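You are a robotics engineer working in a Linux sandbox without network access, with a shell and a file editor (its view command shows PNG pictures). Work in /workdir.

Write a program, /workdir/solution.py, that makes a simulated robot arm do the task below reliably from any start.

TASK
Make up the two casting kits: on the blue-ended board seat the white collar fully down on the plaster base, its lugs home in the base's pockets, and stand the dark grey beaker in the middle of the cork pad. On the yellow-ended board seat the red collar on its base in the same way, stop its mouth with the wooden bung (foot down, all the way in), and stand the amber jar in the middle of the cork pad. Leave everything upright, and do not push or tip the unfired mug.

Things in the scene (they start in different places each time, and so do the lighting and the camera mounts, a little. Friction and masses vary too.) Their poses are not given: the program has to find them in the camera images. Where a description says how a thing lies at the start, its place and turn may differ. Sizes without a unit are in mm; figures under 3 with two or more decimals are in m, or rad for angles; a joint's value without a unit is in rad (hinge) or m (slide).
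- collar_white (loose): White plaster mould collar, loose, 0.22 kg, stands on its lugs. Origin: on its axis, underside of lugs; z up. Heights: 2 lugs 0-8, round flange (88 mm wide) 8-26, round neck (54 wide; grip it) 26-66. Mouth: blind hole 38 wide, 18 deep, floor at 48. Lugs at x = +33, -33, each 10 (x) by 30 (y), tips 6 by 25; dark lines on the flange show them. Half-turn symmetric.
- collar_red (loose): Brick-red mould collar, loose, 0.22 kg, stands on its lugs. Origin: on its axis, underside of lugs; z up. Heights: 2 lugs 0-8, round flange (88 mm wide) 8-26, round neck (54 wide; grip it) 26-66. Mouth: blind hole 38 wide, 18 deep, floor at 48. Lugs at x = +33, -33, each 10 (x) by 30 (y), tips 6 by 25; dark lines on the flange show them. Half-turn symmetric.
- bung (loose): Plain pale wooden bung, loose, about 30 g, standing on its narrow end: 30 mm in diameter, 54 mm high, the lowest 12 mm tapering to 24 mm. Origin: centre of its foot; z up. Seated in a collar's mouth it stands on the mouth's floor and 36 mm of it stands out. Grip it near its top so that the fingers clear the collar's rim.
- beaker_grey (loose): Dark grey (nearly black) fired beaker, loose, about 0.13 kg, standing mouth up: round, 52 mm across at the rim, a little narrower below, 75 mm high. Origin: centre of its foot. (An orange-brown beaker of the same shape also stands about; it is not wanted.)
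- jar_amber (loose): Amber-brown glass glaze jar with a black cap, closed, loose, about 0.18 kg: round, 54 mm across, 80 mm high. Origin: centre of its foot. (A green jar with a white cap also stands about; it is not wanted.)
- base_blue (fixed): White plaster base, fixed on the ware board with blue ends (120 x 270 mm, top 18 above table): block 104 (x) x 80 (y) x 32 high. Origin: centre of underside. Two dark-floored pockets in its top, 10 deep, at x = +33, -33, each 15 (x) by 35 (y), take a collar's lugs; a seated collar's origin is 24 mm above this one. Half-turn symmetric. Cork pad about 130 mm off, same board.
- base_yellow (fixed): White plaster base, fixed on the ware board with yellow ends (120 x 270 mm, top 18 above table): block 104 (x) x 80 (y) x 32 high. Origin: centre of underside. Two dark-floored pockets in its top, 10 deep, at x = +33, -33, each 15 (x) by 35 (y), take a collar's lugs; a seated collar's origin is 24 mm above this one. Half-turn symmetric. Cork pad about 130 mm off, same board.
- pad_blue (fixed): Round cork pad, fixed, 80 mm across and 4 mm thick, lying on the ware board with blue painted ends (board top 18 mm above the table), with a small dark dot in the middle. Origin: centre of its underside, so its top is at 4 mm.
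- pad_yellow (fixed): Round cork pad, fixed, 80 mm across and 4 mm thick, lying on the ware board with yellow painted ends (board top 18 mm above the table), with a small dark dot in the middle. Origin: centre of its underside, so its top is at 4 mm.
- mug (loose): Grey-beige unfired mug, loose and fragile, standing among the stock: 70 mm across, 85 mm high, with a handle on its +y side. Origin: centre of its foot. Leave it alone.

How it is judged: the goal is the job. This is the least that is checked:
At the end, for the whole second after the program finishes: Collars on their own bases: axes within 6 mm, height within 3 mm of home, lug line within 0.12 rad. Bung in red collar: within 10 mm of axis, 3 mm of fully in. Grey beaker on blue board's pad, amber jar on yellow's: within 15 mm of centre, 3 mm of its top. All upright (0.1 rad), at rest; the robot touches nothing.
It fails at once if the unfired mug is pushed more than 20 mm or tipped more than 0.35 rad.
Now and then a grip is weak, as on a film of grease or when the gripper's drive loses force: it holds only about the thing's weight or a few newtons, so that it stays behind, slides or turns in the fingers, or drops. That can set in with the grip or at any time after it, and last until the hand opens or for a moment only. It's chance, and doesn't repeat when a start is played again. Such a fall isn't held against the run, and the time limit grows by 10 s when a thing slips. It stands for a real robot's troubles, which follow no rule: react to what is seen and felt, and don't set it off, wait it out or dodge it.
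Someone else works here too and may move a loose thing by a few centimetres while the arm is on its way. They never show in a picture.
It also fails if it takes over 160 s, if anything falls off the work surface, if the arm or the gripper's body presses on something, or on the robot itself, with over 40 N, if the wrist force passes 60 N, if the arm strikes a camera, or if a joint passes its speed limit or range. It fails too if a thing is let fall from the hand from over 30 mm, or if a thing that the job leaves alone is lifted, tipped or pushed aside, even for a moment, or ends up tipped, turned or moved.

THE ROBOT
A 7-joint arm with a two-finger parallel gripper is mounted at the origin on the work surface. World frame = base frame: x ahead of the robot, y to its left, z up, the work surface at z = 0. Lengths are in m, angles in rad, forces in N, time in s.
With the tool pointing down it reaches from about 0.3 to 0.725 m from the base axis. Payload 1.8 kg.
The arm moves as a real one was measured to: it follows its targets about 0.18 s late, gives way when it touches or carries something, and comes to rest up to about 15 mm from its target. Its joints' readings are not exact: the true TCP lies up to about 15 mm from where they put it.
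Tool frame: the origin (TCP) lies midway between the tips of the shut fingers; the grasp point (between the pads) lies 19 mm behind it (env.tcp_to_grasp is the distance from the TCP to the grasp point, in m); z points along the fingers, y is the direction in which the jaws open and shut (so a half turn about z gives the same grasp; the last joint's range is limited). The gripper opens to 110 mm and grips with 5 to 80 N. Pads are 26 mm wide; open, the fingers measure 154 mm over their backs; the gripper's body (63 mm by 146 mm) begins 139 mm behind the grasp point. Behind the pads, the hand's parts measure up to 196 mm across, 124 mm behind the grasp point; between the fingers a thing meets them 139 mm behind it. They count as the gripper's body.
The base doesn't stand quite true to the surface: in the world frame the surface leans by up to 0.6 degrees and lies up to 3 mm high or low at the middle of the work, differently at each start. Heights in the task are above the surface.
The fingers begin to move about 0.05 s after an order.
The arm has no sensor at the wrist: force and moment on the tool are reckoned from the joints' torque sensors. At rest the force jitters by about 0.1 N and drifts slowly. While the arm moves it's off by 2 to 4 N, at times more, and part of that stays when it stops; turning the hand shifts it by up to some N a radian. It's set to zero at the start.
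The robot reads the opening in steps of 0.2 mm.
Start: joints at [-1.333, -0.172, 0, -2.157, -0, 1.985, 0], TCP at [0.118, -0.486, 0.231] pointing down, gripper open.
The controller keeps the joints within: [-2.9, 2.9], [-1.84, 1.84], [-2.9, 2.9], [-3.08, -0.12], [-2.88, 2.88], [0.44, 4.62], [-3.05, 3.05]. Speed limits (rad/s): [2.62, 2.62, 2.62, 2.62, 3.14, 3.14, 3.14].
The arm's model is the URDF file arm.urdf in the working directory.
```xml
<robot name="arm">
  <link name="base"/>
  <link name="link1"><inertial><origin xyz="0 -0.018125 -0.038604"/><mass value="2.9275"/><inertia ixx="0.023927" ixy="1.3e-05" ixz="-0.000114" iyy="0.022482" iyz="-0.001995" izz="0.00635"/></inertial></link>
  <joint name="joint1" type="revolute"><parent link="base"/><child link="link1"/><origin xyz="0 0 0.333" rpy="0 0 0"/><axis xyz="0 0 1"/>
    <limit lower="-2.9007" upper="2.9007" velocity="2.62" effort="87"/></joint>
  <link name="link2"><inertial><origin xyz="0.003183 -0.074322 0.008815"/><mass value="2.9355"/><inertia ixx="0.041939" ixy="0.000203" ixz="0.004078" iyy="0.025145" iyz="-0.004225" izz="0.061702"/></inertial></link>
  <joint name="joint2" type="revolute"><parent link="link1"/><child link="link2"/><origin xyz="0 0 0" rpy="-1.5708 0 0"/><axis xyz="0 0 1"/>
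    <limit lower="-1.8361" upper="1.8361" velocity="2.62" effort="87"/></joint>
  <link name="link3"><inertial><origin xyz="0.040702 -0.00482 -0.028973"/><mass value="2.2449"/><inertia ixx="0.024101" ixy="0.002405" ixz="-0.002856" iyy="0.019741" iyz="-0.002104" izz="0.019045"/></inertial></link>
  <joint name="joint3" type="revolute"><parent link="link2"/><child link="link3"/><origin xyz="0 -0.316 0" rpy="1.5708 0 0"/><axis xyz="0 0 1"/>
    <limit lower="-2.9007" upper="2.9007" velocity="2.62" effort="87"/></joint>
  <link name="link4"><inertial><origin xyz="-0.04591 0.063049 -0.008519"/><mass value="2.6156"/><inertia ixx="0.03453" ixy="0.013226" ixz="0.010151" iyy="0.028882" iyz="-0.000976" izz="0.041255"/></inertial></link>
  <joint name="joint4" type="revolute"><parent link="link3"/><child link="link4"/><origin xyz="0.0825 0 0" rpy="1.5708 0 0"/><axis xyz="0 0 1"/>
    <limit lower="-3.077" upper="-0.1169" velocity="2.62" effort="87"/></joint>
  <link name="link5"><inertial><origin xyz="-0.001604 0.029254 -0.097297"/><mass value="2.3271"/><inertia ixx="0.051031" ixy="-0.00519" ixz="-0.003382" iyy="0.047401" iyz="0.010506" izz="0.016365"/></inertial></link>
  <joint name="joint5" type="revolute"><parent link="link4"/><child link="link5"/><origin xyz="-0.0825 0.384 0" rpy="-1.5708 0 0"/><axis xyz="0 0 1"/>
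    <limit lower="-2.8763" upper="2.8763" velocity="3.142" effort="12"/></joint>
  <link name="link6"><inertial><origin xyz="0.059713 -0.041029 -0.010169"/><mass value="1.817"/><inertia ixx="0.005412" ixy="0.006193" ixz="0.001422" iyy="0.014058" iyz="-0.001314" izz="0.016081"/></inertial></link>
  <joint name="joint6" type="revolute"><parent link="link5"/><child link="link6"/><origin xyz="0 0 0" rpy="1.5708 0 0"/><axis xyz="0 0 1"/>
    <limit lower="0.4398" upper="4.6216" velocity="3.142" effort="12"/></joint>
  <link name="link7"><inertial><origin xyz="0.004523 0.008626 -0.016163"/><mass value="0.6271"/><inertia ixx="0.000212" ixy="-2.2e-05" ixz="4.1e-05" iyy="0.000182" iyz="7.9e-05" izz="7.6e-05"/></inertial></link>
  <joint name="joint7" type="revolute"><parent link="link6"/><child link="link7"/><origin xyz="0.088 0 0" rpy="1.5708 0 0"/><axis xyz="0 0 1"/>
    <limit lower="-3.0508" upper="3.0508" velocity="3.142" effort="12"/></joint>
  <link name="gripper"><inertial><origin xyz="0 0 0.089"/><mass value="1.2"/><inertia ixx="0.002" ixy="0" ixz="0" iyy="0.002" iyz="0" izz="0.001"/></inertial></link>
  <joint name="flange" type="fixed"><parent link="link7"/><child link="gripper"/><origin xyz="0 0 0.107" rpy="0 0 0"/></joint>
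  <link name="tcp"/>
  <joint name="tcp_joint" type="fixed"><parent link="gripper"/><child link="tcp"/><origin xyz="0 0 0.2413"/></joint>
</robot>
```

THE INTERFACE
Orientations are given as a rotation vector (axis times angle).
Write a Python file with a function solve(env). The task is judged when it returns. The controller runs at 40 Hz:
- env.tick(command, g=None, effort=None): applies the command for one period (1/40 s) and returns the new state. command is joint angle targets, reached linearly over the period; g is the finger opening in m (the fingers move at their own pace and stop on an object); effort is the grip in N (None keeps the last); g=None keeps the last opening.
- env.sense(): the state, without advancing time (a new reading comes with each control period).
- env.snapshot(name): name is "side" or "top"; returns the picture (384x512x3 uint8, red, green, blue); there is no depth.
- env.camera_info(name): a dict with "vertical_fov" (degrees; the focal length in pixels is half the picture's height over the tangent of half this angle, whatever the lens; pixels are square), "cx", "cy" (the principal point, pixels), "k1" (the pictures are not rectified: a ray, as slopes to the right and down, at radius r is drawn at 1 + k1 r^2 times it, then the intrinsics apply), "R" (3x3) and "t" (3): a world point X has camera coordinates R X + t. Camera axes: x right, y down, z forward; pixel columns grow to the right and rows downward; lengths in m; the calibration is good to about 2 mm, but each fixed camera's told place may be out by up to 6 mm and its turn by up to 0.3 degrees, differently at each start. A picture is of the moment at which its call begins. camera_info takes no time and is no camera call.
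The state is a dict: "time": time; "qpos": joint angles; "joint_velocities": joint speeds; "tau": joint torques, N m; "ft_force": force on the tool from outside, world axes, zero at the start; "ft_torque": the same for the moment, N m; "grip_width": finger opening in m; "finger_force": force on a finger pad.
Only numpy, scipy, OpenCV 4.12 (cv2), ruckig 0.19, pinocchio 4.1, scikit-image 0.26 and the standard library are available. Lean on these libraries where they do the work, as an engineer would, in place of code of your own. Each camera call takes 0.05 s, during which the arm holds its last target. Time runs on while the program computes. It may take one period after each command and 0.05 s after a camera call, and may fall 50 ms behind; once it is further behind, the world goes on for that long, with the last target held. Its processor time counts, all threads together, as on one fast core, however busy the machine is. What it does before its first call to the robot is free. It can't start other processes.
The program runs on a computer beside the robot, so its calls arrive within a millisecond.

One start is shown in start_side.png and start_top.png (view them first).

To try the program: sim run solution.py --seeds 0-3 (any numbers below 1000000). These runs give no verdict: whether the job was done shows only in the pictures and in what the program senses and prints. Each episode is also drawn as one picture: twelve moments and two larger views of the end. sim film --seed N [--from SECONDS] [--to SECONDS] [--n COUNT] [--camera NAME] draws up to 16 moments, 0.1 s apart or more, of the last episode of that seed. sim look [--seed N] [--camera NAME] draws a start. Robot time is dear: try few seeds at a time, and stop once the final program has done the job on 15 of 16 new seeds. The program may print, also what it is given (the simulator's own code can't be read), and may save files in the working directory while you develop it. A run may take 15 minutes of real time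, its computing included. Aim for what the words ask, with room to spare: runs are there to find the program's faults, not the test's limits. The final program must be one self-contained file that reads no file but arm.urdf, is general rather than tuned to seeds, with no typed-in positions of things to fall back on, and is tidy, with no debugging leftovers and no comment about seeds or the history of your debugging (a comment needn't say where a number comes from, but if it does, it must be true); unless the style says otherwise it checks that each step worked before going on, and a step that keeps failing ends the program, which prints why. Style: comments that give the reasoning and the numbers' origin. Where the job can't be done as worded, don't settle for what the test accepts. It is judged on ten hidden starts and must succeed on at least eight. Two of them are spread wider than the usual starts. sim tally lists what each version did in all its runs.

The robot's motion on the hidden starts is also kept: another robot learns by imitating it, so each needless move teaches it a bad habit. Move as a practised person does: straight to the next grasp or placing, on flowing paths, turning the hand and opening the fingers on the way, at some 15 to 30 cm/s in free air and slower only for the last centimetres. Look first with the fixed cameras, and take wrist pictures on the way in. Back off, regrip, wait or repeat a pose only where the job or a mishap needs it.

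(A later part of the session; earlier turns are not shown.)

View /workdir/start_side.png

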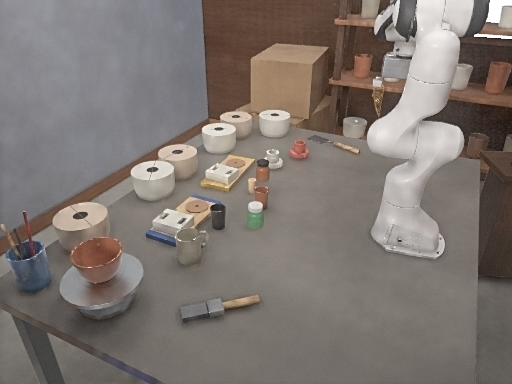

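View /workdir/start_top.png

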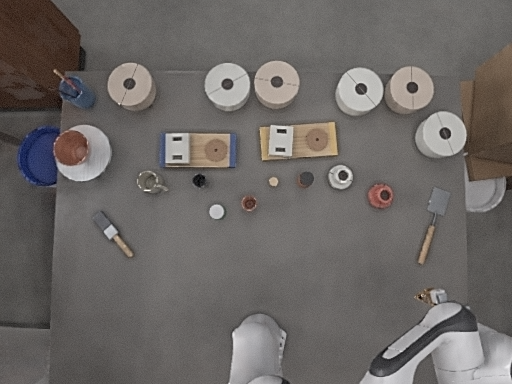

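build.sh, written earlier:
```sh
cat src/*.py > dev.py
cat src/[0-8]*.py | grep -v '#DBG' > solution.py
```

```bash
cd /workdir && cat level fault; ls; wc -l src/*; cat src/10_vision.py src/20_scene.py
```

```bash
cd /workdir && cat src/30_hand.py src/40_watch.py
```

```bash
cd /workdir && cat src/50_job.py src/90_dbg.py; cat build.sh
```

```text
0
{}
a.png
arm.urdf
b.png
build.sh
cap.py
common.py
data
dev.py
ed.py
ev.py
ex1.py
ex2.py
fault
ff.py
final
id1.py
id2.py
id3.py
id4.py
kin.py
level
lg.py
pics
pl.py
prof.py
rp.py
solution.py
src
st.py
start_side.png
start_top.png
sur.py
t1.py
t10.py
t11.py
t2.py
t3.py
t4.py
t5.py
t6.py
t7.py
t8.py
t9.py
v1.py
v2.py
v3.py
v4.py
v5.py
  315 src/10_vision.py
  175 src/20_scene.py
  172 src/30_hand.py
  337 src/40_watch.py
  539 src/50_job.py
   41 src/90_dbg.py
 1579 total
import collections
import functools
import itertools

import cv2
import numpy as np
import pinocchio as pin
from numpy.lib.stride_tricks import sliding_window_view
from ruckig import InputParameter, OutputParameter, Ruckig, Synchronization
from scipy.ndimage import gaussian_filter1d
from scipy.optimize import linear_sum_assignment
from scipy.spatial import ConvexHull
from scipy.spatial.distance import cdist

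cv2.setNumThreads(1)
MM = 1e-3
UP = np.array([0.0, 0.0, 1.0])
norm = np.linalg.norm


# What each thing goes on; how far its origin then is above that one's; how deep it goes in; how far off
# centre it may be seen (what has gone into its hole is held closer than that by the hole); its width
# where gripped; and the fingertips' height on it,
# which keeps them 7 mm above a collar's flange, and above the collar's rim when the bung is home.
Job = collections.namedtuple("Job", "support rise depth slack width height")
JOBS = {
    "collar_white": Job("base_blue", 24 * MM, 8 * MM, 8 * MM, 54 * MM, 33 * MM),
    "collar_red": Job("base_yellow", 24 * MM, 8 * MM, 8 * MM, 54 * MM, 33 * MM),
    "bung": Job("collar_red", 48 * MM, 18 * MM, 10 * MM, 30 * MM, 25 * MM),
    "beaker_grey": Job("pad_blue", 4 * MM, 0.0, 10 * MM, 51 * MM, 42 * MM),
    "jar_amber": Job("pad_yellow", 4 * MM, 0.0, 10 * MM, 54 * MM, 34 * MM),
}


class Mishap(Exception):
    """A step went wrong in a way that looking again and retrying can mend."""


class Failure(Exception):
    """A step that cannot be made to work; the text says why."""


def turn(angle):
    return pin.exp3(angle * UP)


def lean(angle):
    return pin.exp3(np.array([0.0, angle, 0.0]))


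def placed(pose, points):
    return points @ pose.rotation.T + pose.translation


def heading(angle):
    return np.array([np.cos(angle), np.sin(angle)])


def wrap_half(angle):
    """The same line, as an angle within a quarter turn of zero."""
    return (angle + np.pi / 2) % np.pi - np.pi / 2


# ---------------------------------------------------------------------------------------------
# Shapes: unions of convex parts, written in mm
# ---------------------------------------------------------------------------------------------

def lathe(*profile):
    """Corners of a body turned about z, from (radius, height) pairs."""
    return np.array([[*(r * heading(a)), z] for r, z in profile for a in np.arange(32) * np.pi / 16])


def box(xs, ys, zs):
    return np.array(list(itertools.product(xs, ys, zs)), float)


class Shape:
    """Points along the edges and on the faces of convex parts, each given as (corners, colour)."""

    def __init__(self, *parts):
        rng = np.random.default_rng(0)
        edges, faces, self.planes, self.corners = [], [], [], []
        self.colours = [colour for _, colour in parts]
        for index, (corners, _) in enumerate(parts):
            corners = corners * MM
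            hull = ConvexHull(corners)
            normals = hull.equations[:, :3]
            self.corners.append(corners)
            self.planes.append(np.unique(hull.equations.round(6), axis=0))
            for i, triangle in enumerate(hull.simplices):
                a, b, c = corners[triangle]
                count = int(norm(np.cross(b - a, c - a)) / 2 / (6 * MM) ** 2 + rng.random())
                faces += [[*(w @ [a, b, c]), *normals[i], index] for w in rng.dirichlet([1, 1, 1], count)]
                for k, j in enumerate(hull.neighbors[i]):
                    if j > i and normals[i] @ normals[j] < 0.9999:
                        a, b = corners[np.delete(triangle, k)]
                        count = max(1, round(norm(b - a) / (5 * MM)))
                        edges += [[*(a + (b - a) * (n + 0.5) / count), *((b - a) / count), *normals[i], *normals[j]]
                                  for n in range(count)]
        self.edges, self.faces = np.array(edges), np.array(faces)
        # Facets of a round side meet at 11 degrees and only show in outline; over 37 is a real crease.
        self.crease = (self.edges[:, 6:9] * self.edges[:, 9:]).sum(1) < 0.8
        every = np.vstack(self.corners)
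        self.hull = np.vstack([every, np.zeros(3)])
        self.centre = (every.min(0) + every.max(0)) / 2
        self.radius, self.height = norm(every[:, :2], axis=1).max(), every[:, 2].max()

    def hides(self, points, eye):
        """Which points the shape screens from the eye (all in its own frame): clip each ray to each part."""
        hidden = np.zeros(len(points), bool)
        for planes in self.planes:
            # The part is shrunk a little so that it does not hide its own surface.
            near = points @ planes[:, :3].T + planes[:, 3] + 0.2 * MM
            drop = near - (planes[:, :3] @ eye + planes[:, 3])
            cut = near / np.where(drop == 0, 1e-12, drop)
            hidden |= np.where(drop >= 0, cut, 0).max(1).clip(0) < np.where(drop < 0, cut, 1).min(1)
        return hidden


def collar(colour):
    return Shape((lathe((44, 8), (44, 26)), colour), (lathe((27, 26), (27, 66)), colour),
                 (lathe((19, 65.5), (19, 66.5)), "hole"))


def beaker(colour):
    return Shape((lathe((21, 0), (25.2, 75)), colour), (lathe((22, 74.5), (22, 75.5)), colour))


def jar(glass, cap):
    return Shape((lathe((27, 0), (27, 58), (23, 65)), glass), (lathe((24, 66), (24, 80)), cap))


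# Sizes are the task's; those it leaves out (beaker's foot, jar's shoulder and cap) are measured in pictures.
SHAPES = {
    "collar_red": collar("red"),
    "collar_white": collar("white"),
    "jar_green": jar("green", "white"),
    "beaker_orange": beaker("orange"),
    "beaker_grey": beaker("black"),
    "bung": Shape((lathe((12, 0), (15, 12), (15, 54)), "wood")),
    "mug": Shape((lathe((34, 0), (35, 85)), "clay"), (lathe((29, 84.5), (29, 85.5)), None)),
    "jar_amber": jar("amber", "cap"),
}
BASE = Shape((box((-52, 52), (-40, 40), (0, 32)), "white"),
             *[(box((x - 7.5, x + 7.5), (-17.5, 17.5), (31.5, 32.5)), "hole") for x in (-33, 33)])
PAD = Shape((lathe((40, 3), (40, 4)), "cork"), (lathe((4, 3.5), (4, 4.5)), "hole"))
BOARD_TOP = 18 * MM

# Mean and spread of each material as (log brightness, log red/green, log blue/green), all relative to
# the grey work surface, which cancels the lamp's strength and tint. Measured in pictures.
COLOURS = {
    "white": ((0.42, -0.025, 0.01), (0.2, 0.03, 0.03)),
    "red": ((-0.05, 0.33, -0.035), (0.28, 0.11, 0.03)),
    "orange": ((-0.18, 0.24, -0.09), (0.3, 0.09, 0.04)),
    "green": ((-0.25, -0.15, -0.1), (0.25, 0.08, 0.06)),
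    "black": ((-0.75, 0.0, 0.02), (0.35, 0.035, 0.04)),
    "wood": ((0.25, 0.06, -0.1), (0.3, 0.03, 0.035)),
    "clay": ((0.1, 0.0, -0.045), (0.25, 0.018, 0.018)),
    "amber": ((-0.32, 0.14, -0.07), (0.22, 0.07, 0.045)),
    "cap": ((-0.42, -0.005, 0.015), (0.16, 0.035, 0.03)),
    "hole": ((-0.35, 0.05, -0.03), (0.35, 0.2, 0.1)),
    "cork": ((0.14, 0.13, -0.13), (0.1, 0.025, 0.03)),
    "finger": ((-0.1, 0.13, -0.22), (0.4, 0.06, 0.1)),
    "blue": ((-0.2, -0.15, 0.25), (0.4, 0.12, 0.12)),
}


# ---------------------------------------------------------------------------------------------
# Cameras and pictures
# ---------------------------------------------------------------------------------------------

class Camera:
    """A pinhole camera with radial distortion; `error` turns it and shifts it from where it is told to be."""

    def __init__(self, info, error):
        self.focal = 192 / np.tan(np.radians(info["vertical_fov"]) / 2)
        self.centre, self.k1 = np.array([info["cx"], info["cy"]]), info["k1"]
        self.rotation = pin.exp3(error[:3]) @ info["R"]
        self.eye = -info["R"].T @ info["t"] + error[3:]

    def project(self, points):
        local = (points - self.eye) @ self.rotation.T
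        slope = local[..., :2] / local[..., 2:]
        return self.centre + self.focal * slope * (1 + self.k1 * (slope ** 2).sum(-1, keepdims=True))

    def locate(self, pixels, height):
        """Where the pixels' rays meet the given height."""
        slope = drawn = (pixels - self.centre) / self.focal
        for _ in range(4):
            slope = drawn / (1 + self.k1 * (slope ** 2).sum(-1, keepdims=True))
        ray = slope @ self.rotation[:2] + self.rotation[2]
        return self.eye + ray * (height - self.eye[2]) / ray[..., 2:]


class View:
    """What a shape at a pose looks like from a camera: its visible edge points and face points.
    The lowest `sunk` of it is inside something else."""

    def __init__(self, camera, shape, pose, sunk=0.0):
        def project(points):
            return camera.project(placed(pose, points))

        eye = pose.actInv(camera.eye)
        self.project, self.colours = project, shape.colours
        self.anchor = project(shape.centre)
        sight = eye - shape.edges[:, :3]
        first, second = ((sight * shape.edges[:, k:k + 3]).sum(1) > 0 for k in (6, 9))
        seen = shape.edges[(first != second) | (first & shape.crease)]
        seen = seen[~shape.hides(seen[:, :3], eye)]
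        seen = seen[seen[:, 2] >= sunk] if sunk else seen
        self.points, self.pixels = seen[:, :3], project(seen[:, :3])
        along = project(seen[:, :3] + seen[:, 3:6]) - self.pixels
        self.lengths = norm(along, axis=1) + 1e-9
        self.normals = along[:, ::-1] * [1, -1] / self.lengths[:, None]
        facing = ((eye - shape.faces[:, :3]) * shape.faces[:, 3:6]).sum(1) / norm(eye)
        # Up to about 80 face points, leaving out the glancing ones.
        keep = np.flatnonzero((facing > 0.15) & (shape.faces[:, 2] >= (sunk or -np.inf)))
        keep = keep[::len(keep) // 80 + 1]
        keep = keep[~shape.hides(shape.faces[keep, :3], eye)]
        self.face_pixels, self.face_parts = project(shape.faces[keep, :3]), shape.faces[keep, 6].astype(int)
        self.face_areas = facing[keep]


def sample(image, pixels):
    """Bilinear samples of an image at a 2-D array of pixel positions."""
    return cv2.remap(image, pixels.astype(np.float32), None, cv2.INTER_LINEAR, borderMode=cv2.BORDER_REPLICATE)


class Picture:
    """One picture, scaled by the colour of the work surface, with the searches that are run on it."""

    SURFACE = box(np.linspace(0.25, 0.65, 15), np.linspace(-0.4, 0.4, 30), [0])

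    def __init__(self, image, camera):
        image = image.astype(np.float32)
        grey = np.median(sample(image, camera.project(self.SURFACE)[None])[0], axis=0)
        self.image = cv2.transform(image, np.diag(1 / grey))
        # The small constants keep the noise of dark pixels from blowing up in the logarithm.
        logs = cv2.log(self.image * 0.87 + 0.13)
        self.tones = cv2.transform(logs, np.array([[1 / 3, 1 / 3, 1 / 3], [1, -1, 0], [0, -1, 1]]))
        logs = cv2.log(self.image + 0.5)
        gx, gy = (cv2.Sobel(logs, cv2.CV_32F, *order, scale=1 / 8) for order in ((1, 0), (0, 1)))
        xx, yy, xy = (cv2.transform(g, np.ones((1, 3)) / 3) for g in (gx * gx, gy * gy, gx * gy))
        # Edge direction as a doubled angle, so that it does not matter which side is the brighter, and
        # with a length that saturates, so that a strong stray edge counts no more than a faint true one.
        self.strength = xx + yy
        self.flow = np.stack([xx - yy, 2 * xy]) / (self.strength + 0.03 ** 2)
        self.clear = np.ones(image.shape[:2], np.float32)

    def likeness(self, colour, window=np.s_[:, :]):
        mean, spread = np.float32(COLOURS[colour])
        scaled = cv2.transform(self.tones[window], np.c_[np.diag(1 / spread), -mean / spread])
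        return 1 / (1 + (cv2.transform(scaled * scaled, np.ones((1, 3))) / 4) ** 2)

    def screen(self, outlines):
        """Marks the pixels inside these convex outlines, and one beyond, as telling nothing."""
        self.clear = np.ones_like(self.clear)
        for outline in outlines:
            cv2.fillConvexPoly(self.clear, cv2.convexHull(outline.round().astype(np.int32)), 0)
        self.clear = cv2.erode(self.clear, np.ones((3, 3)))

    def search(self, view, reach):
        """Scores every shift of a view by up to reach = (columns, rows). Edges and colours each give up to
        about a half, a miss gives nothing or less. Returns scores, the shares in sight, and the shifts."""
        reach = np.array(reach, int)
        every = np.vstack([view.pixels, view.face_pixels]).round().astype(int)
        low, high = every.min(0) - reach, every.max(0) + reach + 1
        rows, columns = np.arange(low[1], high[1]), np.arange(low[0], high[0])
        window = np.ix_(rows.clip(0, 383), columns.clip(0, 511))
        clear = self.clear[window] * np.outer((rows >= 0) & (rows < 384), (columns >= 0) & (columns < 512))

        def total(layer, pixels, weights):
            u, v = (pixels.round().astype(int) - low - reach).T
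            shifted = sliding_window_view(layer * clear, 2 * reach[::-1] + 1)[v, u]
            return np.tensordot(weights.astype(np.float32), shifted, 1)

        share = view.lengths / view.lengths.sum()
        nx, ny = view.normals.T
        score = 0.7 * (total(self.flow[0][window], view.pixels, share * (nx * nx - ny * ny))
                       + total(self.flow[1][window], view.pixels, share * 2 * nx * ny))
        for part, colour in enumerate(view.colours):
            own = view.face_parts == part
            if colour and own.any():
                score += total(0.8 * self.likeness(colour, window) - 0.3, view.face_pixels[own],
                               view.face_areas[own] / view.face_areas.sum())
        shifts = np.stack(np.meshgrid(*(np.arange(-r, r + 1) for r in reach)), -1)
        return score.ravel(), total(1, view.pixels, share).ravel(), shifts.reshape(-1, 2)

    def fit(self, view, shift, turning=False):
        """Slides a view's edges onto the picture's, to a fraction of a pixel; optionally turns the shape
        about its z axis too. Returns (columns, rows[, turn]), the shift's covariance, and how well it fits."""
        motion = view.normals
        if turning:
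            moved = view.project(view.points @ turn(0.01).T) - view.pixels
            motion = np.c_[motion, (moved * view.normals).sum(1) / 0.01]
        state = np.r_[shift, np.zeros(int(turning))]
        steps = np.arange(-3, 3.01, 0.25)
        for span in (1.5, 1.0):
            middle = view.pixels + state[:2] + view.normals * (motion[:, 2:] @ state[2:])[:, None]
            profile = sample(self.image, middle[:, None] + view.normals[:, None] * steps[:, None])
            # The step in colour across one pixel, at each place along the normal.
            rise = norm(profile[:, 4:] - profile[:, :-4], axis=2) / (profile.mean((1, 2))[:, None] + 0.5)
            places = steps[2:-2]
            peak = (rise * np.exp(-0.5 * (places / span) ** 2)).argmax(1)
            around = rise ** 2 * (abs(places - places[peak, None]) <= 1)
            error = around @ places / (around.sum(1) + 1e-9)
            height = around.max(1)
            trust = view.lengths * height / (height + 0.12 ** 2) * sample(self.clear, middle[None])[0]
            change = np.zeros(len(state))
            for _ in range(4):
                weight = trust / (1 + ((error - motion @ change) / 0.5) ** 2) ** 2
                information = motion.T * weight @ motion + 0.1 * np.eye(len(state))
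                change = np.linalg.solve(information, motion.T @ (weight * error))
            state += change
        return state, 0.7 ** 2 * np.linalg.inv(information)[:2, :2], weight.sum()


# ---------------------------------------------------------------------------------------------
# Calibration: one Kalman filter over everything that the task says is slightly out
# ---------------------------------------------------------------------------------------------

class Rig:
    """The cameras, joint offsets and work surface for one vector of errors."""

    def __init__(self, infos, errors):
        self.cameras = {"top": Camera(infos["top"], errors[:6]), "side": Camera(infos["side"], errors[6:12])}
        self.offsets, self.plane, self.slide = errors[12:19], errors[19:22], errors[22:]

    def surface(self, point):
        return self.plane @ [point[0] - 0.5, point[1], 1]


class Calibration:
    # About half the task's limits: cameras 0.3 degrees and 6 mm, surface 0.6 degrees and 3 mm; joint offsets
    # of this size put the TCP out by up to 15 mm. The last three are a held thing's slide in the fingers.
    SPREAD = np.array(([0.002] * 3 + [3 * MM] * 3) * 2 + [0.006] * 7 + [0.005, 0.005, 2 * MM] + [0.0] * 3)

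    def __init__(self, infos):
        self.infos, self.errors, self.covariance = infos, np.zeros(25), np.diag(self.SPREAD ** 2)
        self.rig = Rig(infos, self.errors)

    def linearise(self, predict):
        value = predict(self.rig)
        steps = self.errors + 1e-5 * np.eye(25)
        return value, np.array([predict(Rig(self.infos, step)) - value for step in steps]).T / 1e-5

    def reset_slide(self, spread):
        self.errors[22:], self.covariance[22:], self.covariance[:, 22:] = 0, 0, 0
        self.covariance[22:, 22:] = np.diag(spread ** 2)
        self.rig = Rig(self.infos, self.errors)

    def update(self, predict, measured, noise):
        """Takes in a measurement that predict(rig) models. Odd ones count less, wild ones not at all."""
        value, slope = self.linearise(predict)
        miss, own = measured - value, slope @ self.covariance @ slope.T
        surprise = miss @ np.linalg.solve(own + noise, miss)
        if surprise > 20:
            return False
        gain = self.covariance @ slope.T @ np.linalg.inv(own + noise * max(1, surprise / 4))
        self.errors = self.errors + gain @ miss
        self.covariance = self.covariance - gain @ slope @ self.covariance
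        self.rig = Rig(self.infos, self.errors)
        return True


# ---------------------------------------------------------------------------------------------
# Things
# ---------------------------------------------------------------------------------------------

class Thing:
    """Remembered by the pixel at which its centre was seen, so that its place follows the calibration.
    It rests on something `level` above the surface, leaned by `tilt` from upright towards `yaw`, and
    stands `sunk` deep in a hole."""

    def __init__(self, shape, camera, pixel, level=0.0, yaw=0.0, tilt=0.0, sunk=0.0):
        self.shape, self.camera, self.pixel, self.level, self.yaw, self.tilt = shape, camera, pixel, level, yaw, tilt
        self.sunk, self.raised = sunk, -(shape.hull @ lean(tilt)[2]).min()

    def but(self, **changes):
        fields = {key: getattr(self, key) for key in ("shape", "camera", "pixel", "level", "yaw", "tilt", "sunk")}
        return Thing(**fields | changes)

    def pose(self, rig):
        camera, rotation = rig.cameras[self.camera], turn(self.yaw) @ lean(self.tilt)
        centre = rotation @ self.shape.centre
        height = self.level + self.raised + centre[2]
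        rough = camera.locate(self.pixel, height)
        return pin.SE3(rotation, camera.locate(self.pixel, rig.surface(rough) + height) - centre)

    def view(self, rig, camera):
        return View(rig.cameras[camera], self.shape, self.pose(rig), self.sunk)

    def outlines(self, rig, camera):
        pose = self.pose(rig)
        return [rig.cameras[camera].project(placed(pose, corners)) for corners in self.shape.corners]

    def settle(self, rig, picture, turning=False):
        """Fits the thing's edges to a picture from its own camera. Rims lie a pixel or two apart and can be
        taken for each other, so the fit is started from several places."""
        for starts in (((0, 0), (1, 1), (1, -1), (-1, 1), (-1, -1)), ((0, 0),)):
            view = self.view(rig, self.camera)
            state, _, _ = max((picture.fit(view, start, turning) for start in starts), key=lambda fit: fit[2])
            self.pixel = self.pixel + state[:2]
            self.yaw += state[2:].sum()
        return self


def sweep(rig, picture, shape, level=0.0, yaws=(0.0,), tiles=(2, 5), count=4, tilt=0.0):
    """The best few matches of a shape in the top picture, anywhere in reach, as (score, thing), best first.
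    The look of a shape changes slowly with its place, so one view serves a whole tile of the table."""
    camera = rig.cameras["top"]
    corner, size = np.array([0.24, -0.58]), np.array([0.5, 1.16]) / tiles
    found = []
    for tile in np.ndindex(tiles):
        middle = np.r_[corner + (np.array(tile) + 0.5) * size, level]
        reach = abs(camera.project(middle + np.r_[size / 2, 0]) - camera.project(middle)) + 3
        for yaw in yaws:
            thing = Thing(shape, "top", camera.project(middle), level, yaw, tilt)
            scores, _, shifts = picture.search(thing.view(rig, "top"), reach)
            for _ in range(2):
                best = scores.argmax()
                found.append((scores[best], thing.but(pixel=thing.pixel + shifts[best])))
                scores[norm(shifts - shifts[best], axis=1) < 12] = -1
    matches = []
    for _, thing in sorted(found, key=lambda match: -match[0]):
        if len(matches) < count and all(norm(thing.pixel - other.pixel) > 10 for _, other in matches):
            scores, _, shifts = picture.search(thing.view(rig, "top"), (3, 3))
            matches.append((scores.max(), thing.but(pixel=thing.pixel + shifts[scores.argmax()])))
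    return sorted(matches, key=lambda match: -match[0])


def find_boards(rig, picture):
    """Both bases and both pads by name, and the boards' outlines in the top picture."""
    camera, boards = rig.cameras["top"], []
    blue = picture.likeness("blue")
    for score, base in sweep(rig, picture, BASE, BOARD_TOP, np.arange(12) * np.pi / 12, (1, 2))[:2]:
        if score < 0.5:
            raise Failure("cannot see two plaster bases")
        base.settle(rig, picture, turning=True).settle(rig, picture, turning=True)
        middle = base.pose(rig).translation
        view = View(camera, PAD, pin.SE3(np.eye(3), middle))
        scores, _, shifts = picture.search(view, (48, 48))
        apart = norm(camera.locate(view.anchor + shifts, BOARD_TOP)[:, :2] - middle[:2], axis=1)
        scores[abs(apart - 130 * MM) > 25 * MM] = -1
        pad = Thing(PAD, "top", view.anchor + shifts[scores.argmax()], BOARD_TOP).settle(rig, picture)
        along = pad.pose(rig).translation - middle
        corners = box((-140, 140), (-62, 62), [0]) * MM @ turn(np.arctan2(along[1], along[0])).T
        outline = camera.project(middle + along / 2 + corners)
        inside = cv2.fillConvexPoly(np.zeros_like(blue), cv2.convexHull(outline.astype(np.int32)), 1)
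        boards.append(((blue * inside).sum(), base, pad, outline))
    yellow, blue = sorted(boards, key=lambda board: board[0])
    things = {"base_blue": blue[1], "pad_blue": blue[2], "base_yellow": yellow[1], "pad_yellow": yellow[2]}
    return things, [blue[3], yellow[3]]


def find_stock(rig, top, side):
    """Every loose thing by name. From above the grey beaker and the black cap look alike, as do the red
    things, so the side picture has a say too, and names are dealt out to places for the best total."""
    names, places, matches = list(SHAPES), [], {}
    for row, name in enumerate(names):
        for score, thing in sweep(rig, top, SHAPES[name]):
            column = next((i for i, pixel in enumerate(places) if norm(thing.pixel - pixel) < 10), len(places))
            if column == len(places):
                places.append(thing.pixel)
            if score > 0.3:
                matches[row, column] = score + 0.5 * side.search(thing.view(rig, "side"), (5, 4))[0].max(), thing
    table = np.zeros((len(names), len(names) + len(places)))
    for cell, (score, _) in matches.items():
        table[cell] = score
    things = {}
    for cell in zip(*linear_sum_assignment(table, maximize=True)):
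        if cell not in matches:
            raise Failure(f"cannot see the {names[cell[0]]}")
        things[names[cell[0]]] = matches[cell][1].settle(rig, top)
    return things


def lug_evidence(picture, camera, shape, pose):
    """For each whole degree of a half turn in the collar's frame, how much darker the flange's top is along that line
    than just beside it. The neck often hides one half of the line; the other half then decides alone."""
    angles = np.arange(360) * np.pi / 180
    points = np.array([np.c_[r * heading(angles).T, np.full(360, 26.2)] for r in (30, 32.5, 35, 37.5, 40)]) * MM
    pixels = camera.project(placed(pose, points))
    seen = ~shape.hides(points.reshape(-1, 3), pose.actInv(camera.eye)).reshape(5, 360)
    seen &= sample(picture.clear, pixels) > 0.9
    tone = sample(picture.tones, pixels)[..., 0]
    beside = np.minimum(np.roll(tone, 8, 1), np.roll(tone, -8, 1))
    dip = (beside - tone).clip(-0.1, 0.25) * (seen & np.roll(seen, 8, 1) & np.roll(seen, -8, 1))
    dip = (dip.mean(0) - 0.01).clip(0)
    return gaussian_filter1d(dip[:180] + dip[180:], 1.5, mode="wrap")
```

```text


# ---------------------------------------------------------------------------------------------
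# The arm's geometry
# ---------------------------------------------------------------------------------------------

MODEL = pin.buildModelFromUrdf("arm.urdf")
DATA = MODEL.createData()
TCP = MODEL.getFrameId("tcp")


def tcp_pose(joints):
    pin.forwardKinematics(MODEL, DATA, joints)
    return pin.updateFramePlacement(MODEL, DATA, TCP).copy()


def link_pose(joints, number):
    pin.forwardKinematics(MODEL, DATA, joints)
    return DATA.oMi[number].copy()


def jacobian(joints):
    return pin.computeFrameJacobian(MODEL, DATA, joints, TCP, pin.LOCAL_WORLD_ALIGNED)


def hand_rotation(yaw, tilt):
    """Pointing down with the tool's x axis at `yaw`, then leaned by `tilt` about the jaws' axis."""
    return turn(yaw) @ lean(tilt) @ np.diag([1.0, -1, -1])


def reach_for(goal, joints):
    """Joints near the given ones for goal = (x, y, z, yaw, tilt), and how far they still miss it.
    Joint 3 stays at zero, which keeps the elbow up."""
    joints, rotation, moving = joints.copy(), hand_rotation(*goal[3:]), [0, 1, 3, 4, 5, 6]
    for _ in range(3):
        pose = tcp_pose(joints)
        miss = np.r_[goal[:3] - pose.translation, pin.log3(rotation @ pose.rotation.T)]
        rows = jacobian(joints)[:, moving]
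        joints[moving] += rows.T @ np.linalg.solve(rows @ rows.T + 1e-5 * np.eye(6), miss)
    return joints, norm(miss)


def can_follow(joints, *goals):
    """Whether the arm can go straight through these goals well inside its joint ranges, without a joint
    whipping round near a singular pose and without folding the wrist in towards its own base."""
    for start, end in itertools.pairwise(goals):
        for goal in np.linspace(start, end, int(norm((end - start) * [40, 40, 40, 10, 14])) + 2)[1:]:
            before, (joints, miss) = joints, reach_for(goal, joints)
            inside = np.minimum(joints - MODEL.lowerPositionLimit, MODEL.upperPositionLimit - joints).min()
            wrist = link_pose(joints, 6).translation
            if miss > 2 * MM or inside < 0.12 or abs(joints - before).max() > 0.2 or norm(wrist[:2]) < 0.2:
                return False
    return True


# The hand as it shows in pictures, measured there. The dark disc tops the wrist and is in link 6's frame.
DISC = Shape((lathe((33, -0.3), (33, 0))[:, [0, 2, 1]] @ turn(0.075) + [87, 76.7, 0], "cap"))
BODY = Shape((box((-23.5, 23.5), (-72, 72), (-158, -230)), None), (lathe((31, -230), (31, -245)), None),
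             (lathe((42, -245), (44, -300)), None))


@functools.cache
def fingers(opening_mm):
    wedge = np.vstack([box((-13, 13), (0, thick), [z]) for thick, z in ((5, -2), (34, -72), (39.5, -119.5))])
    carrier = box((-13, 13), (12, 42.5), (-119.5, -144.5))
    return Shape(*[((part + [0, opening_mm / 2, 0]) * [1, side, 1], colour)
                   for part, colour in ((wedge, "finger"), (carrier, None)) for side in (1, -1)])


# Generous hulls of the arm's links, by link number, to tell which pixels the arm hides.
HULLS = [(4, box((-145, 60), (-60, 135), (-65, 110))), (5, box((-55, 55), (-60, 90), (-270, -130))),
         (5, box((-50, 50), (50, 135), (-200, 50))), (5, box((-50, 50), (-50, 60), (-50, 50))),
         (6, box((-50, 135), (-55, 85), (-48, 55))), (7, lathe((85, 60), (85, 100))[::4]),
         (7, box((-28, 28), (-76, 76), (107, 192)))]


# ---------------------------------------------------------------------------------------------
# Moving the arm
# ---------------------------------------------------------------------------------------------

PERIOD = 0.025


class Arm:
    """Steers the true hand along a jerk-limited path in (x, y, z, yaw, tilt).

    The arm acts like springs and dampers, in the joints and at the tool, with dry friction in the joints.
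    The figures below are fitted to logged motion. Feeding them forward takes out most of the lag and of
    the resting error, and feedback on the joint readings takes out the rest."""

    JOINT_SPRING, TOOL_SPRING = np.diag([85, 100, 63, 40, 43, 72, 9.4]), np.diag([306] * 3 + [12] * 3)
    JOINT_DAMPER, TOOL_DAMPER = np.diag([13.3, 17.5, 5.3, 9.9, 3, 8.3, 1.4]), np.diag([22] * 3 + [1.6] * 3)
    ROTORS = np.diag([0, 0.85, 0.08, 0.24, 0.09, 0.28, 0.03])
    FRICTION = np.array([1.0, 2.3, 1.0, 1.9, 1.1, 1.1, 0.46])

    def __init__(self, env, calibration):
        self.env, self.calibration, self.state = env, calibration, env.sense()
        joints = np.array(self.state["qpos"])
        pose = tcp_pose(joints)
        self.path = np.r_[pose.translation, np.arctan2(pose.rotation[1, 0], pose.rotation[0, 0]), 0]
        self.speed, self.acceleration, self.target = np.zeros(5), np.zeros(5), self.path.copy()
        self.ruckig, self.request, self.answer = Ruckig(5, PERIOD), InputParameter(5), OutputParameter(5)
        self.request.synchronization = Synchronization.No
        self.request.max_acceleration, self.request.max_jerk = [0.7, 0.7, 0.8, 3.5, 2], [4, 4, 6, 18, 10]
        self.planned = [joints] * 5
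        self.offsets, self.integral = np.zeros((2, 7)), np.zeros(7)
        self.opening, self.effort, self.climb, self.yielding = 0.11, 40.0, 0.2, False
        self.force, self.behind = np.zeros(3), 1

    @property
    def time(self):
        return self.state["time"]

    def pose(self, rig=None):
        return tcp_pose(self.state["qpos"] + (rig or self.calibration.rig).offsets)

    def advance(self):
        """Plans one more period. The level axes are turned to point at the target, so the way is straight."""
        way = self.target - self.path
        frame = np.eye(5)
        frame[:3, :3] = turn(np.arctan2(way[1], way[0]))
        request, answer = self.request, self.answer
        request.max_velocity = [0.26, 0.26, self.climb, 1.4, 0.8]
        request.current_position, request.target_position = np.zeros(5), way @ frame
        request.current_velocity, request.current_acceleration = self.speed @ frame, self.acceleration @ frame
        self.ruckig.update(request, answer)
        self.path = self.path + frame @ answer.new_position
        self.speed, self.acceleration = frame @ answer.new_velocity, frame @ answer.new_acceleration
        # A new calibration is eased in through two lags, so that it does not jolt the arm.
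        self.offsets += 0.2 * (np.array([self.calibration.rig.offsets, self.offsets[0]]) - self.offsets)
        joints, _ = reach_for(self.path, self.planned[-1] + self.offsets[1])
        limit = 0.7 * PERIOD * MODEL.velocityLimit
        change = (joints - self.offsets[1] - self.planned[-1]).clip(-limit, limit)
        self.planned = self.planned[1:] + [self.planned[-1] + change]

    def step(self, hold_next=False):
        """One control period. Before a camera call the target is set a little ahead, as it will be held."""
        for _ in range(self.behind):
            self.advance()
        self.behind = 1
        past, due, before, last, goal = self.planned  # the arm answers three periods late
        speed, acceleration = (goal - last) / PERIOD, (goal - 2 * last + before) / PERIOD ** 2
        joints = self.state["qpos"]
        error, rows = due - joints, jacobian(joints)
        lagging = (before - past) / (2 * PERIOD) - self.state["joint_velocities"]
        torque = ((self.JOINT_DAMPER + rows.T @ self.TOOL_DAMPER @ rows) @ speed
                  + (pin.crba(MODEL, DATA, joints) + self.ROTORS) @ acceleration
                  + 0.85 * self.FRICTION * np.tanh((speed + 3 * error) / 0.02))
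        if not self.yielding:
            self.integral = (self.integral + 1.5 * PERIOD * error).clip(-0.03, 0.03)
        command = (goal + np.linalg.solve(self.JOINT_SPRING + rows.T @ self.TOOL_SPRING @ rows, torque)
                   + (error + 0.08 * lagging).clip(-0.04, 0.04) + self.integral + hold_next * PERIOD * speed)
        command = command.clip(MODEL.lowerPositionLimit + 0.03, MODEL.upperPositionLimit - 0.03)
        self.state = self.env.tick(command, self.opening, self.effort)
        self.force += 0.4 * (self.state["ft_force"] - self.force)

    def snapshot(self, camera):
        """A picture, and the joint readings that go with it (pictures lag the readings by about 7 ms)."""
        self.step(hold_next=True)
        joints = self.state["qpos"] - 0.007 * self.state["joint_velocities"]
        image = self.env.snapshot(camera)
        self.state, self.behind = self.env.sense(), 3
        return image, joints

    def stop_here(self):
        """Makes the present pose the plan, which takes the load off whatever the hand leans on."""
        self.path[:3] = self.pose().translation
        self.target, self.speed, self.acceleration = self.path.copy(), np.zeros(5), np.zeros(5)
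        self.planned = [reach_for(self.path, self.planned[-1] + self.offsets[1])[0] - self.offsets[1]] * 5

    def brake(self):
        self.target = self.path + self.speed * (0.08 + abs(self.speed) / (2 * np.array(self.request.max_acceleration)))


# ---------------------------------------------------------------------------------------------
# Keeping track of the scene
# ---------------------------------------------------------------------------------------------

class Grip:
    """A thing in the hand: where it stood when the fingers shut, centred between them, plus any slide."""

    def __init__(self, name, thing, joints, width):
        self.name, self.thing, self.joints, self.width = name, thing, joints, width
        self.weakened, self.odd_shift = False, None

    def in_hand(self, rig):
        pose = tcp_pose(self.joints + rig.offsets).actInv(self.thing.pose(rig))
        pose.translation = pose.translation * [1, 0, 1] + rig.slide
        return pose

    def pose(self, rig, joints):
        return tcp_pose(joints + rig.offsets) * self.in_hand(rig)


class Scene:
    """Where everything is. Every picture taken on the way refines the calibration and follows the things."""

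    def __init__(self, env):
        images = {name: env.snapshot(name) for name in ("top", "side")}
        self.calibration = Calibration({name: env.camera_info(name) for name in images})
        top, side = (Picture(images[name], self.rig.cameras[name]) for name in ("top", "side"))
        self.things, self.boards = find_boards(self.rig, top)
        top.screen(self.boards)
        self.things.update(find_stock(self.rig, top, side))
        self.grip, self.seen, self.rough = None, dict.fromkeys(self.things, 0.0), set()
        self.lugs = {name: {} for name in self.things if "collar" in name}
        self.clutter = self.find_clutter(top)
        # Round the table's edges the clutter is other ware, a little taller than the stock.
        ware = self.clutter[(abs(self.clutter - [0.35, 0]) > [0.39, 0.53]).any(1)][::4]
        self.ware = np.c_[ware, np.tile([5 * MM, 0.1], (len(ware), 1))]
        top.screen([])
        for name, thing in self.things.items():
            if "pad" not in name:
                side.screen(self.cover("side", thing.pose(self.rig).translation, name))
                self.sight(side, "side", thing.shape, thing.pose, (6, 5), 0.4, 0.15)
        for name in self.lugs:
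            side.screen(self.cover("side", self.place(name), name))
            for camera, picture in (("top", top), ("side", side)):
                self.read_lugs(name, picture, camera, self.things[name].pose(self.rig), camera)

    @property
    def rig(self):
        return self.calibration.rig

    def place(self, name):
        return self.things[name].pose(self.rig).translation

    def standing(self):
        """The things that are not in the hand."""
        return {name: thing for name, thing in self.things.items() if not (self.grip and self.grip.name == name)}

    def find_clutter(self, top):
        """Points with strong edges that belong to nothing known: the mug's handle, tools, the other ware."""
        top.screen(self.boards + [o for thing in self.things.values() for o in thing.outlines(self.rig, "top")])
        busy = (top.strength > 0.06 ** 2) & (cv2.erode(top.clear, np.ones((3, 3))) > 0)
        points = self.rig.cameras["top"].locate(np.argwhere(busy)[:, ::-1].astype(float), 50 * MM)
        return points[(abs(points[:, :2] - [0.5, 0]) < [0.3, 0.65]).all(1), :2]

    def arm_outlines(self, camera, joints):
        lens = self.rig.cameras[camera]
        return [lens.project(placed(link_pose(joints + self.rig.offsets, link), hull * MM)) for link, hull in HULLS]

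    def cover(self, camera, point, name=None, joints=None, opening=0.0):
        """Outlines of what may stand between a camera and the named thing at `point`. Unless the thing is
        in the hand the far finger is included too, since it is easily taken for the bung."""
        rig, lens = self.rig, self.rig.cameras[camera]
        outlines = []

        def nearer(other, slack=0.0):
            return norm((other - lens.eye)[:2]) < norm((point - lens.eye)[:2]) + slack

        for other, thing in self.standing().items():
            if other != name and "pad" not in other:
                place = thing.pose(rig).translation
                if norm((place - point)[:2]) < 5 * MM:  # stacked: the upper one hides the lower
                    hides = place[2] > point[2]
                else:
                    hides = camera == "side" and nearer(place) and norm(place - point) < 0.3
                if hides and place[2] + thing.shape.height > point[2]:
                    outlines += thing.outlines(rig, camera)
        if joints is not None:
            outlines += self.arm_outlines(camera, joints)
            hand = tcp_pose(joints + rig.offsets)
            for part in fingers(0).corners:
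                corners = placed(hand, part + [0, np.sign(part[:, 1].mean()) * opening / 2, 0])
                if name in self.standing() or nearer(corners.mean(0), 12 * MM):
                    outlines.append(lens.project(corners))
        return outlines

    def sight(self, picture, camera, shape, pose, reach, least, doubt):
        """Looks for a shape near pose(rig) and tells the calibration where it showed. `doubt` is the
        model's own error in pixels. Returns whether it was seen there."""
        view = View(self.rig.cameras[camera], shape, pose(self.rig))
        scores, shares, shifts = picture.search(view, reach)
        best = scores.argmax()
        if shares[best] < 0.4 or scores[best] < least * shares[best]:
            return False
        return self.measure(picture, camera, shape, pose, view, shifts[best], doubt)

    def measure(self, picture, camera, shape, pose, view, start, doubt):
        shift, noise, _ = picture.fit(view, start)
        return self.calibration.update(lambda rig: rig.cameras[camera].project(pose(rig).act(shape.centre)),
                                       view.anchor + shift, noise + doubt ** 2 * np.eye(2))

    def read_lugs(self, name, picture, camera, pose, key):
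        """The lug lines are thinner than a pixel and can vanish in one view, so all views are pooled.
        Pictures of a collar at rest repeat each other and share a key."""
        self.lugs[name][key] = lug_evidence(picture, self.rig.cameras[camera], SHAPES[name], pose)

    def lug_angle(self, name):
        evidence = sum(self.lugs[name].values())
        around = np.arange(-5, 6) + evidence.argmax()
        return np.radians(np.average(around, weights=evidence[around % 180] ** 2 + 1e-12))

    def is_home(self, name):
        job, thing = JOBS[name], self.things[name]
        return (not thing.tilt and abs(thing.level - self.things[job.support].level - job.rise) < 1 * MM
                and norm((self.place(name) - self.place(job.support))[:2]) < job.slack)

    def on_board(self, points):
        """How far inside a board's edge each point is."""
        depths = []
        for colour in ("blue", "yellow"):
            base, pad = self.place("base_" + colour)[:2], self.place("pad_" + colour)[:2]
            x, y = (pad - base) / norm(pad - base)
            local = abs((points - (base + pad) / 2) @ [[x, -y], [y, x]])
            depths.append((np.array([135, 60]) * MM - local).min(-1))
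        return np.maximum(*depths)

    def occupied(self, name, points):
        """At which points the named thing cannot be standing on the table, as something else is."""
        others = [other for other in self.standing() if other in SHAPES and other != name]
        radii = np.array([SHAPES[other].radius for other in others]) + 0.7 * SHAPES[name].radius
        return (cdist(points, [self.place(other)[:2] for other in others]) < radii).any(1) | (self.on_board(points) > 0)

    def follow(self, name, picture, camera, joints, opening, time):
        """Confirms a standing thing's place, or finds it again if it has been moved by up to 5 cm."""
        thing, lens = self.things[name], self.rig.cameras[camera]
        pose = thing.pose(self.rig)
        picture.screen(self.cover(camera, pose.translation, name, joints, opening))
        view = thing.view(self.rig, camera)
        across = 50 * MM * lens.focal / norm(pose.translation - lens.eye)
        scores, shares, shifts = picture.search(view, (across, across * (1 if camera == "top" else 0.6)))
        scores = scores / shares.clip(0.5)
        here = norm(shifts, axis=1) < 1.5
        # What touch has put in its place is only doubted on a plain view from above.
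        placed_by_hand = name in JOBS and self.is_home(name)
        if placed_by_hand:
            scores[~here & ((camera == "side") | (shares < 0.9))] = -1
        elif not thing.level:
            centre = pose.act(thing.shape.centre)
            scores[~here & self.occupied(name, lens.locate(view.anchor + shifts, centre[2])[:, :2])] = -1
        stay, best = np.where(here, scores, -np.inf).argmax(), scores.argmax()
        if scores[best] < scores[stay] + (0.3 if placed_by_hand else 0.08):
            best = stay
        if shares[best] < 0.45 or shares[stay] < 0.35 or scores[best] < (0.4 if best == stay else 0.55):
            return
        fits = [picture.fit(view, start) for start in ([shifts[best]] + [(0, 0)] * int(best == stay))]
        shift = max(fits, key=lambda fit: fit[2])[0]
        whole = shares[best] > 0.9
        moved = best != stay or (norm(shift) > (1.2 if camera == "side" else 1.6) and shares[best] > 0.6
                                 and not placed_by_hand)
        # The top camera measures best; its word replaces the side camera's and the hand's.
        if moved or (camera == "top" and whole and name in self.rough):
            self.things[name] = thing = thing.but(camera=camera, pixel=view.anchor + shift).settle(self.rig, picture)
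            self.rough = self.rough - {name} if camera == "top" and whole else self.rough | {name}
        if moved: dbg(f"{name} moved by {(self.place(name)-pose.translation)*1e3} {camera} sc {scores[best]:.2f} here {scores[stay]:.2f} share {shares[best]:.2f}",0) #DBG
        self.seen[name] = time
        if name in self.lugs and (moved or whole):
            if moved:  # it may have been turned as well, so older views count for less
                self.lugs[name] = {"old": 0.4 * sum(self.lugs[name].values())}
            self.read_lugs(name, picture, camera, thing.pose(self.rig), camera)

    def restings(self, name, thing):
        """The ways in which a thing seen along this ray can be resting: on the highest thing under it."""
        rig, job, doubt = self.rig, JOBS[name], 6 * MM
        supports = {other: under for other, under in self.things.items()
                    if other != name and other.startswith(("base", "pad", "collar"))}
        tops = {other: under.level + under.shape.height for other, under in supports.items()}

        def footing(resting):
            """(height, how far inside its edge) of everything that may be under the thing's centre."""
            centre = resting.pose(rig).act(resting.shape.centre)
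            found = [(0.0, np.inf), (BOARD_TOP, self.on_board(centre[:2]))]
            for other, under in supports.items():
                local = abs(under.pose(rig).actInv(centre)[:2])
                inside = (np.array([52, 40]) * MM - local).min() if "base" in other else (
                    (40 if "pad" in other else 27) * MM - norm(local))
                found.append((tops[other], inside))
            return found

        ways = []
        for level in {0.0, BOARD_TOP, *tops.values()}:
            under = footing(thing.but(level=level))
            if (any(top == level and inside > -doubt for top, inside in under)
                    and not any(top > level and inside > doubt for top, inside in under)):
                ways.append(thing.but(level=level))
        seated = thing.but(level=supports[job.support].level + job.rise, sunk=job.depth)
        centre = seated.pose(rig).act(seated.shape.centre)
        if job.depth and thing.tilt in (0, np.pi) and norm((centre - self.place(job.support))[:2]) < job.slack + doubt:
            ways.append(seated if not thing.tilt else seated.but(sunk=0.0))
        return ways

    def find_again(self, name, arm, near, least):
        """Searches the whole table for a thing that is lost: upright, on its side or on its head.
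        Returns whether a match scored at least `least`; a plain view in both cameras gives about 2."""
        rig, shape, pictures = self.rig, SHAPES[name], {}
        for camera in ("top", "side"):
            image, joints = arm.snapshot(camera)
            pictures[camera] = Picture(image, rig.cameras[camera])
        top, side, opening = pictures["top"], pictures["side"], arm.state["grip_width"]
        others = [other for other in SHAPES if other != name]
        for other in others:
            self.follow(other, top, "top", joints, opening, arm.time)
        top.screen(self.cover("top", near, name, joints, opening) + [
            outline for other in others if other != JOBS[name].support
            for outline in self.things[other].outlines(rig, "top")])
        # A collar on its side may also rock over onto its neck, by atan((44 - 27) / 40).
        tilts = [0.0, np.pi, np.pi / 2] + [np.pi / 2 + 0.4] * (name in self.lugs)
        sites, matches = [], []
        for tilt in tilts:
            yaws = np.arange(8) * np.pi / 4 if tilt % np.pi else [0.0]
            for _, rough in sweep(rig, top, shape, yaws=yaws, tiles=(1, 3), tilt=tilt, count=3):
                if all(norm(rough.pixel - site.pixel) > 6 for site in sites):
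                    sites.append(rough)
        for site, tilt in itertools.product(sites, tilts):
            for yaw in np.arange(24) * np.pi / 12 if tilt % np.pi else [0.0]:
                thing = site.but(yaw=yaw, tilt=tilt)
                scores, _, shifts = top.search(thing.view(rig, "top"), (8, 8))
                matches.append((scores.max(), thing.but(pixel=thing.pixel + shifts[scores.argmax()])))
        matches.sort(key=lambda match: -match[0])
        # The best few of each attitude go on to be judged by both cameras, at each height they might rest.
        ways = [resting for tilt in tilts for _, thing in [m for m in matches if m[1].tilt == tilt][:10 if tilt % np.pi else 3]
                for resting in self.restings(name, thing)]

        def belief(thing):
            """Both cameras' scores for the fitted pose; a place near the mishap and right way up are likelier."""
            place = thing.settle(rig, top).pose(rig).act(shape.centre)
            side.screen(self.cover("side", place, name, joints, opening))
            total = 0.0
            for camera, picture in pictures.items():
                view = thing.view(rig, camera)
                scores, shares, _ = picture.search(view, (1, 1))
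                shift, _, fit = picture.fit(view, (0, 0))
                seen = scores.max() + 0.5 * fit / view.lengths.sum() - 0.1 * min(norm(shift), 2)
                total += seen + 0.6 * (1 - shares.max())
            return total - 0.3 * norm((place - near)[:2]) - 0.12 * (thing.tilt == np.pi)

        matches = [(belief(thing), thing) for thing in ways]
        for b,t in sorted(matches,key=lambda m:-m[0])[:4]: dbg(f"  cand {b:.2f} {t.pose(rig).translation*1e3} level {t.level:.3f} yaw {t.yaw:.2f} tilt {t.tilt:.2f}",0) #DBG
        score, thing = max(matches, key=lambda match: match[0], default=(0, None))
        if score < least:
            return False
        self.things[name], self.seen[name] = thing, arm.time
        if name in self.lugs:
            self.lugs[name] = {}
            for camera, picture in pictures.items():
                picture.screen(self.cover(camera, self.place(name), name, joints, opening))
                self.read_lugs(name, picture, camera, thing.pose(rig), camera)
        return True

    def look(self, arm, camera, names):
        """Takes a picture on the move: calibrates on the hand, then checks the held and the named things.
        A generator, so that the work can be spread over control periods without stalling the arm."""
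        image, joints = arm.snapshot(camera)
        time, opening, lens = arm.time, arm.state["grip_width"], self.rig.cameras[camera]
        picture, hand = Picture(image, lens), tcp_pose(joints + self.rig.offsets)
        # Offsets are allowed to wander a little, for whatever bending the model leaves out.
        self.calibration.covariance[12:19, 12:19] += 0.00015 ** 2 * np.eye(7)

        def tool(rig):
            return tcp_pose(joints + rig.offsets)

        if camera == "top":
            self.sight(picture, camera, DISC, lambda rig: link_pose(joints + rig.offsets, 6), (12, 12), 0.6, 0.4)
        else:
            self.sight(picture, camera, BODY, tool, (5, 5), 0.15, 0.35)
            if self.grip or abs(opening - arm.opening) < 1 * MM:
                held = self.grip.thing.shape.corners if self.grip else []
                picture.screen(self.cover(camera, hand.translation) + [
                    lens.project(placed(self.grip.pose(self.rig, joints), corners)) for corners in held])
                self.sight(picture, camera, fingers(round(opening / MM)), tool, (4, 4), 0.3, 0.35)
            if self.grip:
                self.watch_grip(picture, joints, opening, time)
        for name in names:
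            self.follow(name, picture, camera, joints, opening, time)
            yield

    def watch_grip(self, picture, joints, opening, time):
        """Measures where the held thing sits in the fingers."""
        grip = self.grip
        shape, pose = grip.thing.shape, grip.pose(self.rig, joints)
        picture.screen(self.cover("side", pose.translation, grip.name, joints, opening))
        view = View(self.rig.cameras["side"], shape, pose)
        scores, shares, shifts = picture.search(view, (4, 8))
        scores = scores / shares.clip(0.5) - 0.01 * norm(shifts, axis=1)
        scores[shifts[:, 1] < -1 - self.rig.slide[2] / (4 * MM)] = -1  # it cannot have slid upwards
        best, stay = scores.argmax(), np.where(norm(shifts, axis=1) < 1.5, scores, -np.inf).argmax()
        dbg(f"  held {shifts[best]} {scores[best]:.2f} here {scores[stay]:.2f} share {shares[best]:.2f} slide {self.rig.slide*1e3}",2) #DBG
        # The background can mimic a slide once; it is believed if it was also felt, or is seen twice running.
        odd = scores[best] > max(0.45, scores[stay] + 0.08)
        again = odd and grip.odd_shift is not None and norm(shifts[best] - grip.odd_shift) < 2.5
        grip.odd_shift = shifts[best] if odd else None
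        if grip.weakened or again:
            self.calibration.covariance[22:, 22:] += np.diag([3 * MM, 0, 10 * MM]) ** 2
        elif odd:
            return
        best = best if odd else stay
        if shares[best] > 0.4 and scores[best] > 0.4 and self.measure(
                picture, "side", shape, lambda rig: grip.pose(rig, joints), view, shifts[best], 0.25):
            grip.weakened = False
            if grip.name in self.lugs:
                self.read_lugs(grip.name, picture, "side", grip.pose(self.rig, joints), time)

    def take(self, name, joints, width):
        self.grip = Grip(name, self.things[name], joints, width)
        self.calibration.reset_slide(np.array([1.2, 0.3, 1.0]) * MM)

    def leave(self, joints, level, tilt=0.0, sunk=0.0):
        """The held thing is now resting where the hand has it, `level` above the surface. It counts as
        unseen until a camera has confirmed that."""
        grip, rig = self.grip, self.rig
        pose, shape = grip.pose(rig, joints), grip.thing.shape
        pointer = pose.rotation[:, 2 if tilt else 0]
        thing = Thing(shape, "top", None, level, np.arctan2(pointer[1], pointer[0]), tilt, sunk)
        centre = pose.act(shape.centre)
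        centre[2] = rig.surface(centre) + level + thing.raised + lean(tilt)[2] @ shape.centre
        self.things[grip.name] = thing.but(pixel=rig.cameras["top"].project(centre))
        self.grip, self.seen[grip.name], self.rough = None, -np.inf, self.rough | {grip.name}
```

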